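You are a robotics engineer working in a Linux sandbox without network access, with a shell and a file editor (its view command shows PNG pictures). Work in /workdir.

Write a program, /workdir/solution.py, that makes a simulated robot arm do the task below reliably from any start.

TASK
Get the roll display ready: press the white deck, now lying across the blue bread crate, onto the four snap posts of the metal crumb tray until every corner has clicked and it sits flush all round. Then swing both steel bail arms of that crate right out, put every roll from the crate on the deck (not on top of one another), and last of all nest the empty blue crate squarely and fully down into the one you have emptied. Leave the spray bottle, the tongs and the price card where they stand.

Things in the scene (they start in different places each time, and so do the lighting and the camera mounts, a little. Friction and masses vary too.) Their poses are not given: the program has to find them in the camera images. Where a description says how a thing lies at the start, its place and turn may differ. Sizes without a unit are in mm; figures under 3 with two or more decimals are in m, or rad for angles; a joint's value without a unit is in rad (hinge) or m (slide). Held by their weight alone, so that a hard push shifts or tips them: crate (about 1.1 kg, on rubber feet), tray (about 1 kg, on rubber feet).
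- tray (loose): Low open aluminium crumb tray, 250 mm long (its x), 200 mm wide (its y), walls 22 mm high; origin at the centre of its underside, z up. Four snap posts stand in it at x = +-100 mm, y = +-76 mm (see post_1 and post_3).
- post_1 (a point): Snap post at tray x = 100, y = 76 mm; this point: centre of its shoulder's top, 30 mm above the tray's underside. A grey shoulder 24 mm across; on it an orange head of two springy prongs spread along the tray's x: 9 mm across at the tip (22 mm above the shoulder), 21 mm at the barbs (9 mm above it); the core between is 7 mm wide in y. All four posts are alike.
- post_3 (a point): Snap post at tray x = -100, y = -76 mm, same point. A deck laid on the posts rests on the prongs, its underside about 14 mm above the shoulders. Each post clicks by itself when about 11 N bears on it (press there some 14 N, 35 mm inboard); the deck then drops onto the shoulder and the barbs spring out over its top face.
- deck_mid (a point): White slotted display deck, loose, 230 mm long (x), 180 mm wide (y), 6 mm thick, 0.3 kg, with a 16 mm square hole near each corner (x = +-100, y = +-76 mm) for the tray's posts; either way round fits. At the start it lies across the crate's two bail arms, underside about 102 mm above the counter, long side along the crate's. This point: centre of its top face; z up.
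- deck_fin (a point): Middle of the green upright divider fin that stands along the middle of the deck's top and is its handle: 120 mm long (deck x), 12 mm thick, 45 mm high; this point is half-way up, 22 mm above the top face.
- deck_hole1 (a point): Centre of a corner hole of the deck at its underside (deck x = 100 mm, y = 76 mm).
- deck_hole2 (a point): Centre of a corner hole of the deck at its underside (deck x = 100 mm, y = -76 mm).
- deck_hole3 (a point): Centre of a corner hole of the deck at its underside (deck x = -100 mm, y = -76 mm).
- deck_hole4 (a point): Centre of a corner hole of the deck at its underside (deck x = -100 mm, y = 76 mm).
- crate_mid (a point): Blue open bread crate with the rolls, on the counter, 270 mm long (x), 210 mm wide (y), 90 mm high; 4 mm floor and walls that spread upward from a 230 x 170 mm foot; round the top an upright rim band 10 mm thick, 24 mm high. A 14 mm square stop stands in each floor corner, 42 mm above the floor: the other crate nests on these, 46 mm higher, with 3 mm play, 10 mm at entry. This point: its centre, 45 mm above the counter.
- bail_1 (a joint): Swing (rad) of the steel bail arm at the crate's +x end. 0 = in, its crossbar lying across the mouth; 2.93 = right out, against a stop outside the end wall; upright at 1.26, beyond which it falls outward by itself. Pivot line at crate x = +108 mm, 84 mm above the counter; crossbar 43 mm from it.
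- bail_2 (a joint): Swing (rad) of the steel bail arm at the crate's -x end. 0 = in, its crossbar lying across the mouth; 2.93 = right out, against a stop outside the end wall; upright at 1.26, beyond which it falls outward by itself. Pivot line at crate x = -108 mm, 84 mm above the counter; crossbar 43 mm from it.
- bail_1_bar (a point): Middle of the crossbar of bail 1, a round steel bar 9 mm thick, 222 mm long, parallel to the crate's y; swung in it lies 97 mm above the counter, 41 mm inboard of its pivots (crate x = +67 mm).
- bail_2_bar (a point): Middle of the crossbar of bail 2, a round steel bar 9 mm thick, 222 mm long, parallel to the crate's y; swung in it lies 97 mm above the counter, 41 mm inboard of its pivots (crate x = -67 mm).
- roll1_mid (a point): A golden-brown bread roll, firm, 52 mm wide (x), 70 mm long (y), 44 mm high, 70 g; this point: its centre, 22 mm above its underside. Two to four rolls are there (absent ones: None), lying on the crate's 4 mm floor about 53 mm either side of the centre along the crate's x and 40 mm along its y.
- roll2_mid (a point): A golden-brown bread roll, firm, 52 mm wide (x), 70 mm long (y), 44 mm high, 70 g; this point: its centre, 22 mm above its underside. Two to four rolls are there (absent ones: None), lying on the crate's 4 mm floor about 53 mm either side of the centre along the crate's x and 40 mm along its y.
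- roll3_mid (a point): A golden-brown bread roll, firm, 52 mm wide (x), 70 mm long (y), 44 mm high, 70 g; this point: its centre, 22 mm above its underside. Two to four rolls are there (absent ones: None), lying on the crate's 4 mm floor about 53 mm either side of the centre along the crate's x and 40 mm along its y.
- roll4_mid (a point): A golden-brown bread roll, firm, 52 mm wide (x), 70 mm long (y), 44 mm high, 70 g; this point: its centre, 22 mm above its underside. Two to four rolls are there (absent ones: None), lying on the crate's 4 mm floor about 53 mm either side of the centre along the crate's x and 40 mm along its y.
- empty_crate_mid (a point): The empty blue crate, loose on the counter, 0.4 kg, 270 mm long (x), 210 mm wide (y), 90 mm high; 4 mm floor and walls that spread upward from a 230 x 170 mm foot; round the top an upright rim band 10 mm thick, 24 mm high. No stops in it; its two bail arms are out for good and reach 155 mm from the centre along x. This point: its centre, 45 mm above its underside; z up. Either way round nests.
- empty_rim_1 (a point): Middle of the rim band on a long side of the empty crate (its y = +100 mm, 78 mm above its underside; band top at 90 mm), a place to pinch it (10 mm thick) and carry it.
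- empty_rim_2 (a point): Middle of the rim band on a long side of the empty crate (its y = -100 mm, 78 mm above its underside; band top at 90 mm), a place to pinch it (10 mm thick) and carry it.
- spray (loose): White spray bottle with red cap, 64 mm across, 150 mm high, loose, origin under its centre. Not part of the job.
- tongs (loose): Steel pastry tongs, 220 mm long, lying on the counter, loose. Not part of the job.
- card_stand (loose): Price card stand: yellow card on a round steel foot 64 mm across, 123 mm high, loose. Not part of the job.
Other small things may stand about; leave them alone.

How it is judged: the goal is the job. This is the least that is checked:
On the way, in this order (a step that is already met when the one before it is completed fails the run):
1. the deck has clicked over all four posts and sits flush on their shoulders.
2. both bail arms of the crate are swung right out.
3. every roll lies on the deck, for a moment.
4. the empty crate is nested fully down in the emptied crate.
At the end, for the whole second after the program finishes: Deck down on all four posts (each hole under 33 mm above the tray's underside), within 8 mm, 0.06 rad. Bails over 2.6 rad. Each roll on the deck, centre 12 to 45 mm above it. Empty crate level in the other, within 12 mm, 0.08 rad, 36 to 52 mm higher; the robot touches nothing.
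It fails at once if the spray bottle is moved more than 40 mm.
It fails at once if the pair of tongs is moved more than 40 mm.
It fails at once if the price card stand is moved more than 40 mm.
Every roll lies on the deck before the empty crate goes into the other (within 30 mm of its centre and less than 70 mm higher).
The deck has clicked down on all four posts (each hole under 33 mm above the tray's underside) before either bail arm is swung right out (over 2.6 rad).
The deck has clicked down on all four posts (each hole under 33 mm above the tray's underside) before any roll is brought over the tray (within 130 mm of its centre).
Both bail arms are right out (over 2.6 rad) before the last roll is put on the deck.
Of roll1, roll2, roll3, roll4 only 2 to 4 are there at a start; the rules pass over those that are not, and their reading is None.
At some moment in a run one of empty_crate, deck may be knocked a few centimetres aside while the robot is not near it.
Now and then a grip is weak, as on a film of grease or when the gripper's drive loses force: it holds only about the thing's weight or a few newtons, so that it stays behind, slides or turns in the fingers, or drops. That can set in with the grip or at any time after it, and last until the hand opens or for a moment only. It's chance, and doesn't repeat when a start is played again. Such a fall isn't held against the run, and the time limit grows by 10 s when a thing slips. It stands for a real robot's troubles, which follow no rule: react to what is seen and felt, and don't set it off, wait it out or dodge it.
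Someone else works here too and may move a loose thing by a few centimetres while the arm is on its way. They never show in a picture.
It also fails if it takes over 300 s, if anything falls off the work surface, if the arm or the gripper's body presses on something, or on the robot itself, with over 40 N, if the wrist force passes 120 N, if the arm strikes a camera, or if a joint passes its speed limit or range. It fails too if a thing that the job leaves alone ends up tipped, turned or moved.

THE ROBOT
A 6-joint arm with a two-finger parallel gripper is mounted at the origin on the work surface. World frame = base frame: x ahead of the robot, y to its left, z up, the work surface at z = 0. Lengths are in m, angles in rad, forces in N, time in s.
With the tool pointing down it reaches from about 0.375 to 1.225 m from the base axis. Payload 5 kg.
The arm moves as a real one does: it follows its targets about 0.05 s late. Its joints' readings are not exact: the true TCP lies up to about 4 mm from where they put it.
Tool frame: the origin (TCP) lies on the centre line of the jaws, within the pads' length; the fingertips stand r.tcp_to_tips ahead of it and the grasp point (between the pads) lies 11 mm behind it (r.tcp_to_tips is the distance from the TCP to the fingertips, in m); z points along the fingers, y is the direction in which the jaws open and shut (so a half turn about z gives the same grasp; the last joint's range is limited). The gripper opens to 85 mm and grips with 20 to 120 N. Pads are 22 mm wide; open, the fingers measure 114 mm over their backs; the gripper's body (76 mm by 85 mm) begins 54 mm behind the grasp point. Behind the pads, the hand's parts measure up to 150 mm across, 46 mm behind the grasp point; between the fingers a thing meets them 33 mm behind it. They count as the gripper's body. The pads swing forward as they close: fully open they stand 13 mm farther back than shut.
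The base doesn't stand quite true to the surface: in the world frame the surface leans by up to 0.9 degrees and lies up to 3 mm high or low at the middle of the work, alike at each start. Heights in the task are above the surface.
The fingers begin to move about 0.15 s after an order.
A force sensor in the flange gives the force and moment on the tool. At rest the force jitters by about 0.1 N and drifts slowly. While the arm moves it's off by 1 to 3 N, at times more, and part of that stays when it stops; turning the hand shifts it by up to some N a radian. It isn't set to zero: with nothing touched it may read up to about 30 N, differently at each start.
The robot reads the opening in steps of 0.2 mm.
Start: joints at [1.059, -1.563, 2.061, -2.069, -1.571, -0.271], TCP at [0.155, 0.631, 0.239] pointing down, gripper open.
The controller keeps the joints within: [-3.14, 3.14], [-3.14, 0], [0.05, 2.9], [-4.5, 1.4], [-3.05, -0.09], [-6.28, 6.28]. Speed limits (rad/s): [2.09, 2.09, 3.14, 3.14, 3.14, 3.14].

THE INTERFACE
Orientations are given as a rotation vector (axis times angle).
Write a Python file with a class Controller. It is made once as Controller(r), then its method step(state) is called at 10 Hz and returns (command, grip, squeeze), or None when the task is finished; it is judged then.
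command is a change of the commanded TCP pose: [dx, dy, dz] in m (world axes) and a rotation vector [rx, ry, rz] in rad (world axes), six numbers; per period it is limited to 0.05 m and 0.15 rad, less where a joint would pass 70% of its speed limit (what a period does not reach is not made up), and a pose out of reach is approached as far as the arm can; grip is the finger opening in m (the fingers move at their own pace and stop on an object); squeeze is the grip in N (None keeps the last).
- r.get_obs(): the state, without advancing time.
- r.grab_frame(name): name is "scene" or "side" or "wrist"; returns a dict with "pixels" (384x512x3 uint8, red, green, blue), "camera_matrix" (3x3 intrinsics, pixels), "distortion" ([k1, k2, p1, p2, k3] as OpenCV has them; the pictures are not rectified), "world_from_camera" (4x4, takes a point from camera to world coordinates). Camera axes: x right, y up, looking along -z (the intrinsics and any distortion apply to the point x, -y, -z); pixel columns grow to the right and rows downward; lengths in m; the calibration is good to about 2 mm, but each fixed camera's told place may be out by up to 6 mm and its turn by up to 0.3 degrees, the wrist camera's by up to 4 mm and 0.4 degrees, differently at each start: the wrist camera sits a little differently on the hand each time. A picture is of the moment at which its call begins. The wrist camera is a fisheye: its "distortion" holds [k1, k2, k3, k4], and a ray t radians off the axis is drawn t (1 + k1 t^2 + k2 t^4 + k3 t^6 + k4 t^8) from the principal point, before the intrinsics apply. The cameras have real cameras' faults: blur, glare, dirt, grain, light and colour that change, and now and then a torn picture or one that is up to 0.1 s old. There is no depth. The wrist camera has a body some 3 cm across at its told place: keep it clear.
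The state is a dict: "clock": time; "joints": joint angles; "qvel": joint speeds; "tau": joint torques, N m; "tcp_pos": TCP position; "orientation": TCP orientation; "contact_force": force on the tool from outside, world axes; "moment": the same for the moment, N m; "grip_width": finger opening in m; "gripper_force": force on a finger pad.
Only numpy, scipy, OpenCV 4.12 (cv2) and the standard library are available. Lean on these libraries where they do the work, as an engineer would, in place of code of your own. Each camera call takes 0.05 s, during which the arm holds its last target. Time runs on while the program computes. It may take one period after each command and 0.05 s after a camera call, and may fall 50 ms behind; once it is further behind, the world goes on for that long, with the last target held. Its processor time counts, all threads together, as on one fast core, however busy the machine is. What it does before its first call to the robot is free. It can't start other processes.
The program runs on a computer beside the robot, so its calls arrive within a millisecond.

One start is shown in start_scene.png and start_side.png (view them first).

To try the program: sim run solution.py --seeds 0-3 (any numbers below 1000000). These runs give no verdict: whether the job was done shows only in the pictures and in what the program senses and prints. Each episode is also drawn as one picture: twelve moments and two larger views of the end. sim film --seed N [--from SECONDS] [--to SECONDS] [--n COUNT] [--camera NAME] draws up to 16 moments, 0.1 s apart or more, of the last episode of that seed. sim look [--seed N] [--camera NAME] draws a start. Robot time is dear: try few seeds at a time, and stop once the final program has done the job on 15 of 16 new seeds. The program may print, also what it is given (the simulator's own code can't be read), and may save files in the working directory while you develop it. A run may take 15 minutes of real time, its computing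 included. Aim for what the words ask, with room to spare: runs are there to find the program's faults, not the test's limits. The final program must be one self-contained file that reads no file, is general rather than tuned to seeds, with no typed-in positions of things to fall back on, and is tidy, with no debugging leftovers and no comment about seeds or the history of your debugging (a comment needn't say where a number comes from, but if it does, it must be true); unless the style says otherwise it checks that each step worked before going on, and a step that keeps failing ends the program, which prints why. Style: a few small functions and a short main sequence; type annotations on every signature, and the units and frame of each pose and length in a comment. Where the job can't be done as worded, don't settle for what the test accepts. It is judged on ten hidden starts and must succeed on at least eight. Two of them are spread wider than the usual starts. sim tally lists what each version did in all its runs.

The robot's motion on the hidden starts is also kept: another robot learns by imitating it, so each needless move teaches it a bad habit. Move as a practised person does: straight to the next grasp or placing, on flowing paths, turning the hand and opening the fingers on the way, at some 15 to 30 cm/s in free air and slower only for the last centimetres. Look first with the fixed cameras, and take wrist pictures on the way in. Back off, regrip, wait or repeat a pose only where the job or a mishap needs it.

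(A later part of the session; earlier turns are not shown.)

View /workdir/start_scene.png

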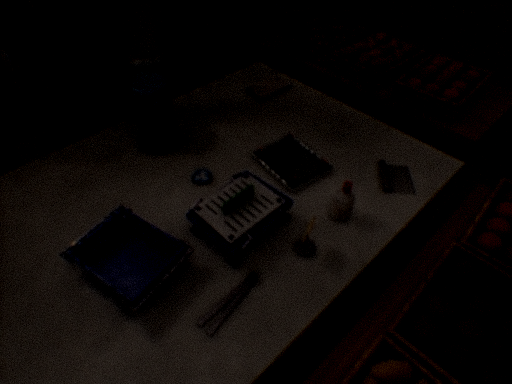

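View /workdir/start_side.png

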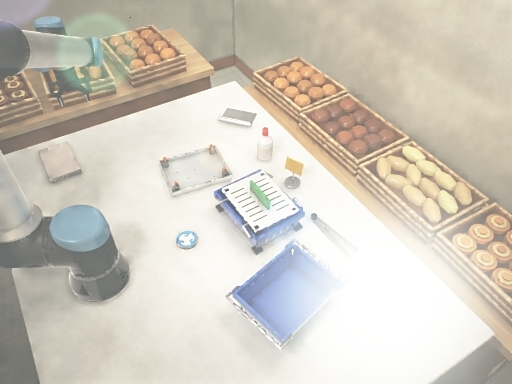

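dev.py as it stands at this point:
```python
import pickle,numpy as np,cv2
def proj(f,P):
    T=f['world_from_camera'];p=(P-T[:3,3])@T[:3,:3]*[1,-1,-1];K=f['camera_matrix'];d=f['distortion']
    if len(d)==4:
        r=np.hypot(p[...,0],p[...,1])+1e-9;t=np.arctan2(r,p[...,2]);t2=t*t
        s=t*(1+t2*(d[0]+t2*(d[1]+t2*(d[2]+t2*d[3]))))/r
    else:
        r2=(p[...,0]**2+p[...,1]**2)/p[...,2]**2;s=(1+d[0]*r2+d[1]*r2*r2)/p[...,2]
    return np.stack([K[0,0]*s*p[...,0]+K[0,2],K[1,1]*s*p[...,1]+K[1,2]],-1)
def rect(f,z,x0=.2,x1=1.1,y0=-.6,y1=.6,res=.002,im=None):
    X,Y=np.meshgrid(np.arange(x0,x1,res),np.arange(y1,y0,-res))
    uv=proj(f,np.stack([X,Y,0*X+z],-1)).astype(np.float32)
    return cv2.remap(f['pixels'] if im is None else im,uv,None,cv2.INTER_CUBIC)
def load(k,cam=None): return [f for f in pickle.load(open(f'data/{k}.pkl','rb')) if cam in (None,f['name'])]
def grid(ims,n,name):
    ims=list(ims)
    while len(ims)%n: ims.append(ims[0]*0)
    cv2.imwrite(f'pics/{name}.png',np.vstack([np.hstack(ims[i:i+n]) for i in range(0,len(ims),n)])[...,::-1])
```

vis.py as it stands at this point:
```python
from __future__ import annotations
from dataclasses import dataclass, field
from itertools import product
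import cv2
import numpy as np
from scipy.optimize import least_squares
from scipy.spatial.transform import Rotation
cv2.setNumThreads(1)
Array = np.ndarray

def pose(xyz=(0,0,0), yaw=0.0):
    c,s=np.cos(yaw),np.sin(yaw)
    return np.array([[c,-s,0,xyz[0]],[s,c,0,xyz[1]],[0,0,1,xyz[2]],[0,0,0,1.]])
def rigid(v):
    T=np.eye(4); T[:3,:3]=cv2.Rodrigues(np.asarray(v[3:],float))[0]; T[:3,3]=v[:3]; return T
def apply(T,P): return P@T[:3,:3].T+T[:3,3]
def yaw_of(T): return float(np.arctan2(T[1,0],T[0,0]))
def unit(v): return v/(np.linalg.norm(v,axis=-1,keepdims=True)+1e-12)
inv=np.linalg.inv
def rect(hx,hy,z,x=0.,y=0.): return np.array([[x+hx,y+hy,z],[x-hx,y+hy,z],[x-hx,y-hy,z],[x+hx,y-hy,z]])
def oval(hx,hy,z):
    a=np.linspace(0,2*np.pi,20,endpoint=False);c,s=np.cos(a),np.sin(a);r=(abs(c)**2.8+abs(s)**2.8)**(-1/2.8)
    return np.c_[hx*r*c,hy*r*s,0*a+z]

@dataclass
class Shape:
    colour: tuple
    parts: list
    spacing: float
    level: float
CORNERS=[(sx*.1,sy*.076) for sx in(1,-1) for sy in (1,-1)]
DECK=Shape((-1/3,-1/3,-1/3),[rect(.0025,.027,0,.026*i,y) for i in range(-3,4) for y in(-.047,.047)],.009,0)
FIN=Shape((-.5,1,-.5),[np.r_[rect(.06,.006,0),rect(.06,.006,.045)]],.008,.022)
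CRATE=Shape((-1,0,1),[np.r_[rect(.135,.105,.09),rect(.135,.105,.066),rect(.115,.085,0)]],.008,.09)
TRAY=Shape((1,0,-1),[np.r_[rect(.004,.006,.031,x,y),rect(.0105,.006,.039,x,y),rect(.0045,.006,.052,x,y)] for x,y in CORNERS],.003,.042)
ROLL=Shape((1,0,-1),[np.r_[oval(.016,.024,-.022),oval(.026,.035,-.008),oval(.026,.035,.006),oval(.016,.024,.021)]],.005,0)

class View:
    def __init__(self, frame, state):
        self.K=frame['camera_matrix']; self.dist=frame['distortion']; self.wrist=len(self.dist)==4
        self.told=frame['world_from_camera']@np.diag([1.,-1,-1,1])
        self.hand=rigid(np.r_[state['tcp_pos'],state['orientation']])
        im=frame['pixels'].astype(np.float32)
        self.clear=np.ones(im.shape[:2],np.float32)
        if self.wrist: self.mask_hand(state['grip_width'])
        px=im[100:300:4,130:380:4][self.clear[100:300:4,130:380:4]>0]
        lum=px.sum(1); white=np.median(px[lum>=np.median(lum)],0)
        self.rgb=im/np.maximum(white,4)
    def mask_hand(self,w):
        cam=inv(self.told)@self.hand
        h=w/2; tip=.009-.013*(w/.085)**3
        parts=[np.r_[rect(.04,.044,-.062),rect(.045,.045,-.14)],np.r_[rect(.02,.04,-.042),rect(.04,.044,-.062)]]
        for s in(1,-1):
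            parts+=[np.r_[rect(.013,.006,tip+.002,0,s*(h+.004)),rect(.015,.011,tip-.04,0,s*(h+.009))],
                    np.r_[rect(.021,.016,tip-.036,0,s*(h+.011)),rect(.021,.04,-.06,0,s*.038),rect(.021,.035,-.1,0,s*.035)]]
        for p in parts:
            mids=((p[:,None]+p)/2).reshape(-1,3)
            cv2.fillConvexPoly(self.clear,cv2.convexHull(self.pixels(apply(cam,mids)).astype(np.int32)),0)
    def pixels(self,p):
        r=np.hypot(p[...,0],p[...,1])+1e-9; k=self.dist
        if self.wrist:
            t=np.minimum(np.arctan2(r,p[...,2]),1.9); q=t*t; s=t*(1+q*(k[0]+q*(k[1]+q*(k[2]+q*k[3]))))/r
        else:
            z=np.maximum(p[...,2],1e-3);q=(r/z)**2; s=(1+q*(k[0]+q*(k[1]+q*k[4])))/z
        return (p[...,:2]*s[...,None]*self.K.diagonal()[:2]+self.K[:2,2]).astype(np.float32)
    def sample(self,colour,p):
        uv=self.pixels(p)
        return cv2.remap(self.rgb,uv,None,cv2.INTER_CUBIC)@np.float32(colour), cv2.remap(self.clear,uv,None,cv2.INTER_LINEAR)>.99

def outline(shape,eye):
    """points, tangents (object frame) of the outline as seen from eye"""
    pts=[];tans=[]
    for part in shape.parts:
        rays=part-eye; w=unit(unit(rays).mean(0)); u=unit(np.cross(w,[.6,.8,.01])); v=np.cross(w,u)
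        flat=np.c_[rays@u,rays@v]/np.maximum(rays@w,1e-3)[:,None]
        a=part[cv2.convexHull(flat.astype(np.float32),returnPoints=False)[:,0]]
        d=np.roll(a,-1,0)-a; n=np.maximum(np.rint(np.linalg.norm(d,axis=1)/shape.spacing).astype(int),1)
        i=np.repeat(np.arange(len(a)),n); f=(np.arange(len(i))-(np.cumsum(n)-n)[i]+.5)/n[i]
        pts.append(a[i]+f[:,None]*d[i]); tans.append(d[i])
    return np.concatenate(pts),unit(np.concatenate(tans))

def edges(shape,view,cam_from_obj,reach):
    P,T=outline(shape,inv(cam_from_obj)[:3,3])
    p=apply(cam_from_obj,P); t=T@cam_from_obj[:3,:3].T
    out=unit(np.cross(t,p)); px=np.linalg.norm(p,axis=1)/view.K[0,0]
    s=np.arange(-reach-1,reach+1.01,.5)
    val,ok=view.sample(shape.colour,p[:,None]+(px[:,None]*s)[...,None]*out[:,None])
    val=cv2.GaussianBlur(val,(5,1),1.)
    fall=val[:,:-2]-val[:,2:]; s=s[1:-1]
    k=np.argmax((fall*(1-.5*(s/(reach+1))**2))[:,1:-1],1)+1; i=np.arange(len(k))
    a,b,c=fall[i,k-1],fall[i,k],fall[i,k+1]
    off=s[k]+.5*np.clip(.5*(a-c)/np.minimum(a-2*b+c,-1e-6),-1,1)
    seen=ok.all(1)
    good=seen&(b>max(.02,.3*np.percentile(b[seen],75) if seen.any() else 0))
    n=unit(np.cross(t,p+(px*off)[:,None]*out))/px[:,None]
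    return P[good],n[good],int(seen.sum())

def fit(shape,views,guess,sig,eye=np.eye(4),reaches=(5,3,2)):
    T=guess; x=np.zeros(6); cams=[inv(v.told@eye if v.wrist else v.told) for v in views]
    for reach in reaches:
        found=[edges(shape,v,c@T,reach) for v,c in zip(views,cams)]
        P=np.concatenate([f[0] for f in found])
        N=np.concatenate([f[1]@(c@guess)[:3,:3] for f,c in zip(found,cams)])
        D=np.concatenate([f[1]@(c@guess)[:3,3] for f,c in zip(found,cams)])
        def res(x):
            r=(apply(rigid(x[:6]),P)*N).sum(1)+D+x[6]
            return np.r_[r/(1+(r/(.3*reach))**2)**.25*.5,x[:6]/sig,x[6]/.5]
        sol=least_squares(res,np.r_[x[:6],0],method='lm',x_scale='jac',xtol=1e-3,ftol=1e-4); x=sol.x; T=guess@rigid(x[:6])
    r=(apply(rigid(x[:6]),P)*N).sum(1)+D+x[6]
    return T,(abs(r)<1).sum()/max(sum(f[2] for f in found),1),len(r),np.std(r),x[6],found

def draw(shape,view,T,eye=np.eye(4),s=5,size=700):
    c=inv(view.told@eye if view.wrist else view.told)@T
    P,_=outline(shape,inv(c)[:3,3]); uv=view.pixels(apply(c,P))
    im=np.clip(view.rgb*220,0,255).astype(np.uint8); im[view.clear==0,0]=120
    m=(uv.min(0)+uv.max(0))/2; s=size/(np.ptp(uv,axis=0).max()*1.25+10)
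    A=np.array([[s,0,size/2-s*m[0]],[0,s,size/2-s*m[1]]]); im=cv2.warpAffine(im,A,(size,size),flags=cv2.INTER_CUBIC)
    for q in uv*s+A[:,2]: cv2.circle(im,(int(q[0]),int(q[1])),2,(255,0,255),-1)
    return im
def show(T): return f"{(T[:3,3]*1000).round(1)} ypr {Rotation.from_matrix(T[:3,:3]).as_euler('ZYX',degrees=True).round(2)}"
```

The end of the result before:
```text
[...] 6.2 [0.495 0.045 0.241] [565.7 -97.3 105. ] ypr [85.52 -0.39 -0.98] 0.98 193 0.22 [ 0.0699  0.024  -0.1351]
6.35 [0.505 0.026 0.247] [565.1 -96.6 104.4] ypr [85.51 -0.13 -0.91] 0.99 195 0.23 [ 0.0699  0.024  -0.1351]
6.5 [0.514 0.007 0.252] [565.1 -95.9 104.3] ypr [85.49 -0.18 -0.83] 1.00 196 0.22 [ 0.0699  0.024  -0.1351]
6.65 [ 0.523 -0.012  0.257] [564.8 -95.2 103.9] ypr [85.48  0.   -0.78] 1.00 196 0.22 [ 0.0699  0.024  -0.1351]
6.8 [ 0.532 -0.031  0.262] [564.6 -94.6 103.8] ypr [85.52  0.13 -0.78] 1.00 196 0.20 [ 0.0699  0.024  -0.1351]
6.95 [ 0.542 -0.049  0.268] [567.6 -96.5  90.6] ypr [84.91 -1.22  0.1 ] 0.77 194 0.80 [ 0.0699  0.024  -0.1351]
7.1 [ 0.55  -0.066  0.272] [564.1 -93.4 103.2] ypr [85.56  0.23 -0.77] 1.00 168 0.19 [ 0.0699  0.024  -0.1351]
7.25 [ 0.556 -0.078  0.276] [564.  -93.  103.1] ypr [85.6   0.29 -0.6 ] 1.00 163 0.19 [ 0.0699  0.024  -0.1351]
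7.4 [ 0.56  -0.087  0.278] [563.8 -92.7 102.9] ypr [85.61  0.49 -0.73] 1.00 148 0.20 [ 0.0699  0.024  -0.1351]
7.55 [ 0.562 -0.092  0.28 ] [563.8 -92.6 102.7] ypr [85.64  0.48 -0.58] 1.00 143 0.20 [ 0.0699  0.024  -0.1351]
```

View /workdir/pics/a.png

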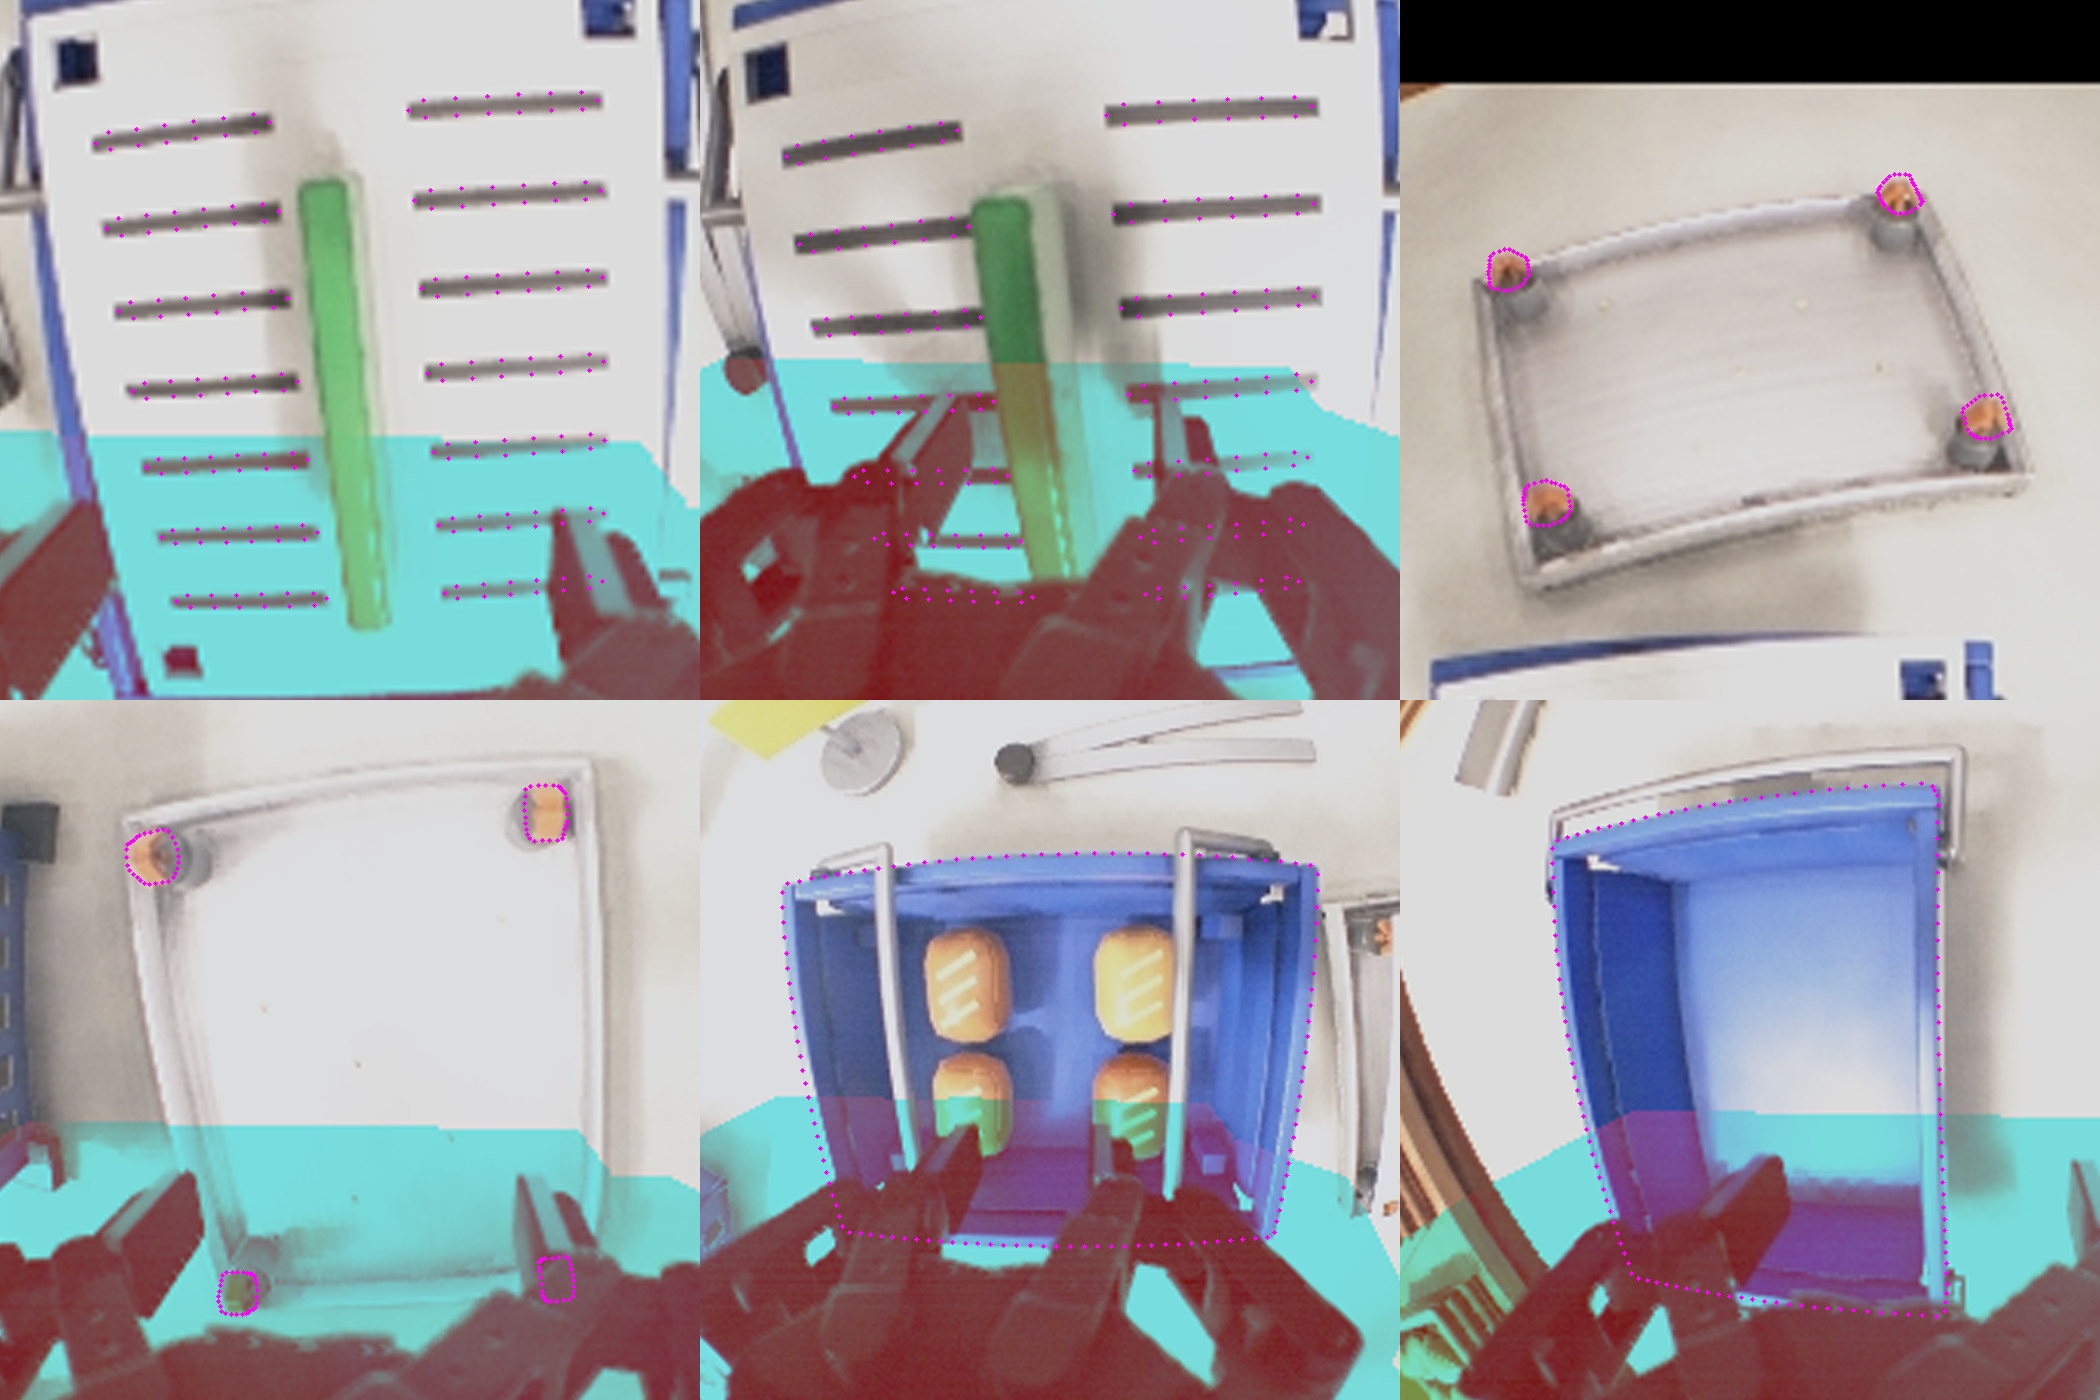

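```bash
cd /workdir; python3 - <<'E'
import re
s=open('vis.py').read()
a=s.index("        parts=[np.r_[rect(.04,.044");b=s.index("        for p in parts:")
s=s[:a]+'''        parts=[np.r_[rect(.019,.04,-.055),rect(.03,.03,-.085),rect(.04,.04,-.14)]]
        for s in(1,-1):
            parts+=[np.r_[rect(.012,.005,tip+.002,0,s*(h+.003)),rect(.014,.01,tip-.04,0,s*(h+.008))],
                    np.r_[rect(.02,.014,tip-.04,0,s*(h+.011)),rect(.02,.01,-.06,0,s*.066),rect(.02,.025,-.1,0,s*.04)]]
'''+s[b:]
open('vis.py','w').write(s)
E
cat > t2.py <<'E'
from vis import *
from dev import load,grid
A=load('ex1','wrist');F=[f for f in A if f['tag'][:2]!='mv'][::2];V=[View(f,f['state']) for f in F]
grid([np.clip(V[i].rgb*200+(V[i].clear==0)[...,None]*[100,0,0],0,255).astype(np.uint8) for i in (3,8,13,16)],2,'a')
sig=np.array([.05,.05,.02,.05,.05,.2])
obs=[];G=[]
M=[View(f,f['state']) for f in A if f['tag']=='mv1'][6:18:2]
for o,(name,sh,g,vs) in enumerate([('deck',DECK,pose([.563,-.09,.108],np.radians(85)),[V[i] for i in[2,3,4,8]]+M),('tray',TRAY,pose([.518,-.39,0.003],np.radians(4)),[V[i] for i in [2,3,4,5,6,8,9,10]]),('crate',CRATE,pose([.567,-.088,0],np.radians(82)),V[15:18]),('empty',CRATE,pose([.416,.4,0],np.radians(-26)),V[:2])]):
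    G.append(g)
    for v in vs:
        T,q,n,sd,b,fd=fit(sh,[v],g,sig if name!='tray' else sig*[1,1,1,.05,.05,1])
        print(name,show(T),round(q,2),n)
        if q<.6: continue
        P,N,_=fd[0]; p=apply(inv(v.told)@T,P); Q=p-unit(N)*(p*unit(N)).sum(1)[:,None]
        obs.append((o,v,P,N,Q))
def res(x,free,ret=False):
    x=x*free
    out=[]
    for o,v,P,N,Q in obs:
        P=P.copy()
        if o==0:
            P[:,0]*=1+x[34]; P[:,1]=P[:,1]*(1+x[35])+np.sign(P[:,1])*x[36]
        p=apply(inv(v.told@rigid(x[24:30]))@G[o]@rigid(x[6*o:6*o+6]),P)
        r=np.hypot(p[:,0],p[:,1]);t=np.arctan2(r,p[:,2]);t2=t*(1+x[30]+x[31]*t*t)
        d=np.linalg.norm(p,axis=1);p=np.c_[p[:,:2]/r[:,None]*np.sin(t2)[:,None],np.cos(t2)]*d[:,None]
        out.append((p*N).sum(1)+x[37+o])
    if ret: return out
    r=np.concatenate(out); return np.r_[r/(1+(r/.5)**2)**.25,x*1e-3]
for nm,idx in [('none',[]),('eye',range(24,30)),('eye+geo',[*range(24,30),34,35,36]),('eye+geo+f',[*range(24,31),34,35,36]),('eye+geo+f+k',[*range(24,32),34,35,36])]:
    free=np.zeros(41);free[:24]=1;free[37:]=1;free[list(idx)]=1
    s=least_squares(res,np.zeros(41),args=(free,),method='lm');x=s.x*free
    print(nm,s.cost.round(1),'eye',(x[24:27]*1e3).round(1),np.degrees(x[27:30]).round(2),x[30:37].round(4),x[37:].round(2))
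    for o in range(4): print('   ',show(G[o]@rigid(x[6*o:6*o+6])))
    print('   ',[round(float(np.median(abs(r))),2) for r in res(x,free,True)])
E
python3 t2.py
```

View /workdir/pics/a.png

```text
deck [563.9 -92.4 102.3] ypr [85.59  0.44 -0.5 ] 1.0 191
deck [564.1 -92.5 104.8] ypr [85.61  0.33 -0.5 ] 1.0 158
deck [555.4 -88.3 105.5] ypr [85.63  0.17 -0.14] 0.53 103
deck [564.2 -92.3 107.2] ypr [85.65  0.27 -0.4 ] 0.92 89
deck [ 554.1 -100.3  108.1] ypr [84.84 -1.11 -0.19] 0.58 120
deck [ 565.8 -100.9  106.8] ypr [85.51 -0.79 -0.82] 0.91 178
deck [565.7 -99.9 106.1] ypr [85.51 -0.61 -0.88] 0.92 181
deck [565.4 -98.6 105.4] ypr [85.47 -0.58 -0.79] 0.91 179
deck [551.7 -96.3 104. ] ypr [ 8.541e+01 -7.000e-02 -5.200e-01] 0.67 135
deck [565.1 -95.9 104.3] ypr [85.48 -0.28 -0.71] 1.0 196
tray [ 521.4 -388.9    6.2] ypr [ 4.38 -0.   -0.  ] 1.0 120
tray [ 521.1 -388.2    6.7] ypr [ 4.4  -0.01  0.  ] 0.88 120
tray [ 513.3 -391.3    4.2] ypr [ 4.08 -0.    0.  ] 0.84 81
tray [ 514.6 -391.7    2.3] ypr [ 4.31 -0.   -0.  ] 0.73 59
tray [ 517.  -388.8    6. ] ypr [ 4.52 -0.    0.01] 0.92 91
tray [ 521.4 -388.5    5.6] ypr [ 4.57 -0.   -0.01] 0.82 105
tray [ 521.3 -387.7    6.3] ypr [ 4.49 -0.01 -0.  ] 0.83 114
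tray [ 517.9 -392.9    3.1] ypr [ 4.02  0.   -0.  ] 0.6 60
crate [567.  -88.3   0. ] ypr [82.62 -0.55 -0.99] 0.82 82
crate [ 5.677e+02 -8.810e+01  3.000e-01] ypr [82.45 -0.71 -1.11] 0.86 69
crate [569.8 -84.1   2.6] ypr [82.21 -0.1  -0.16] 0.92 60
empty [417.9 397.   -2.6] ypr [-25.33  -2.62   0.8 ] 0.92 85
empty [415.9 402.5   0.7] ypr [-2.565e+01 -1.000e-02  4.800e-01] 1.0 78
none 355.0 eye [0. 0. 0.] [0. 0. 0.] [0. 0. 0. 0. 0. 0. 0.] [ 0.01 -0.76 -0.4  -1.64]
    [563.5 -95.2 113.9] ypr [85.47 -3.54 -0.47]
    [ 520.1 -389.7    5.4] ypr [ 4.44 -0.57 -0.28]
    [ 5.714e+02 -8.910e+01  5.000e-01] ypr [82.06  2.01 -3.49]
    [415.  395.7  11.1] ypr [-25.57  -1.21  -0.96]
    [0.91, 0.99, 1.84, 0.21, 0.21, 0.19, 0.32, 0.53, 0.35, 0.5, 1.29, 2.18, 0.6, 0.54, 0.53, 0.46, 0.32, 0.4, 0.48, 0.49, 0.32]
eye 232.5 eye [   -9.8 -1213.9  4183.2] [-0.88  0.19  0.23] [0. 0. 0. 0. 0. 0. 0.] [ 0.04 -0.76 -0.53 -2.28]
    [  564.7   -98.8 -4246. ] ypr [ 8.537e+01 -3.340e+00 -4.000e-02]
    [  520.2  -390.5 -4351.7] ypr [ 4.39 -0.55  1.16]
    [  570.4   -87.4 -4350.6] ypr [82.34 -1.16  0.41]
    [  418.9   394.7 -4341.2] ypr [-25.89  -0.17  -0.68]
    [0.67, 0.51, 0.24, 0.17, 0.19, 0.15, 0.27, 0.4, 0.32, 0.43, 0.63, 0.74, 0.49, 0.6, 0.43, 0.66, 0.4, 0.61, 0.37, 0.29, 0.31]
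eye+geo 117.7 eye [  0.1  19.8 -80.4] [-0.07 -0.09  0.62] [ 0.      0.      0.      0.     -0.0403 -0.0053 -0.0012] [-0.03 -0.7  -0.13 -2.03]
    [562.6 -98.5 197. ] ypr [ 8.49e+01 -4.00e-02 -8.00e-01]
    [ 518.  -391.5   88.3] ypr [ 3.9  -0.46  0.18]
    [570.1 -87.9  85. ] ypr [ 8.17e+01  6.00e-02 -6.30e-01]
    [418.9 394.1  95.2] ypr [-26.29  -1.05  -0.58]
    [0.11, 0.1, 0.25, 0.15, 0.1, 0.12, 0.14, 0.14, 0.27, 0.36, 0.49, 0.74, 0.34, 0.47, 0.47, 0.39, 0.15, 0.21, 0.14, 0.38, 0.3]
eye+geo+f 117.6 eye [ 1.000e-01  2.570e+01 -1.012e+02] [-0.04 -0.09  0.62] [ 0.0015  0.      0.      0.     -0.0404 -0.005  -0.0012] [-0.03 -0.7  -0.15 -2.03]
    [562.6 -98.4 218.1] ypr [ 8.491e+01 -5.000e-02 -7.600e-01]
    [ 518.  -391.4  109.3] ypr [ 3.9  -0.47  0.25]
    [570.1 -87.9 106.2] ypr [ 8.17e+01  8.00e-02 -6.30e-01]
    [418.8 394.  116.3] ypr [-26.28  -1.09  -0.66]
    [0.11, 0.1, 0.21, 0.14, 0.1, 0.12, 0.15, 0.14, 0.28, 0.37, 0.49, 0.73, 0.33, 0.49, 0.48, 0.38, 0.14, 0.21, 0.14, 0.39, 0.31]
eye+geo+f+k 117.2 eye [   0.4   64.1 -234.6] [-0.03 -0.1   0.64] [ 0.0045 -0.0016  0.      0.     -0.0409 -0.0057 -0.0012] [-0.03 -0.7  -0.22 -2.11]
    [562.5 -98.4 356.5] ypr [ 8.489e+01  1.000e-02 -8.100e-01]
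    [ 518.  -391.4  247.6] ypr [ 3.88 -0.46  0.19]
    [570.1 -88.  244.7] ypr [81.67  0.09 -0.6 ]
    [419.  394.1 254.6] ypr [-26.3   -1.12  -0.44]
    [0.12, 0.1, 0.21, 0.15, 0.1, 0.11, 0.14, 0.13, 0.25, 0.37, 0.48, 0.7, 0.31, 0.5, 0.44, 0.36, 0.14, 0.22, 0.14, 0.35, 0.3]
```

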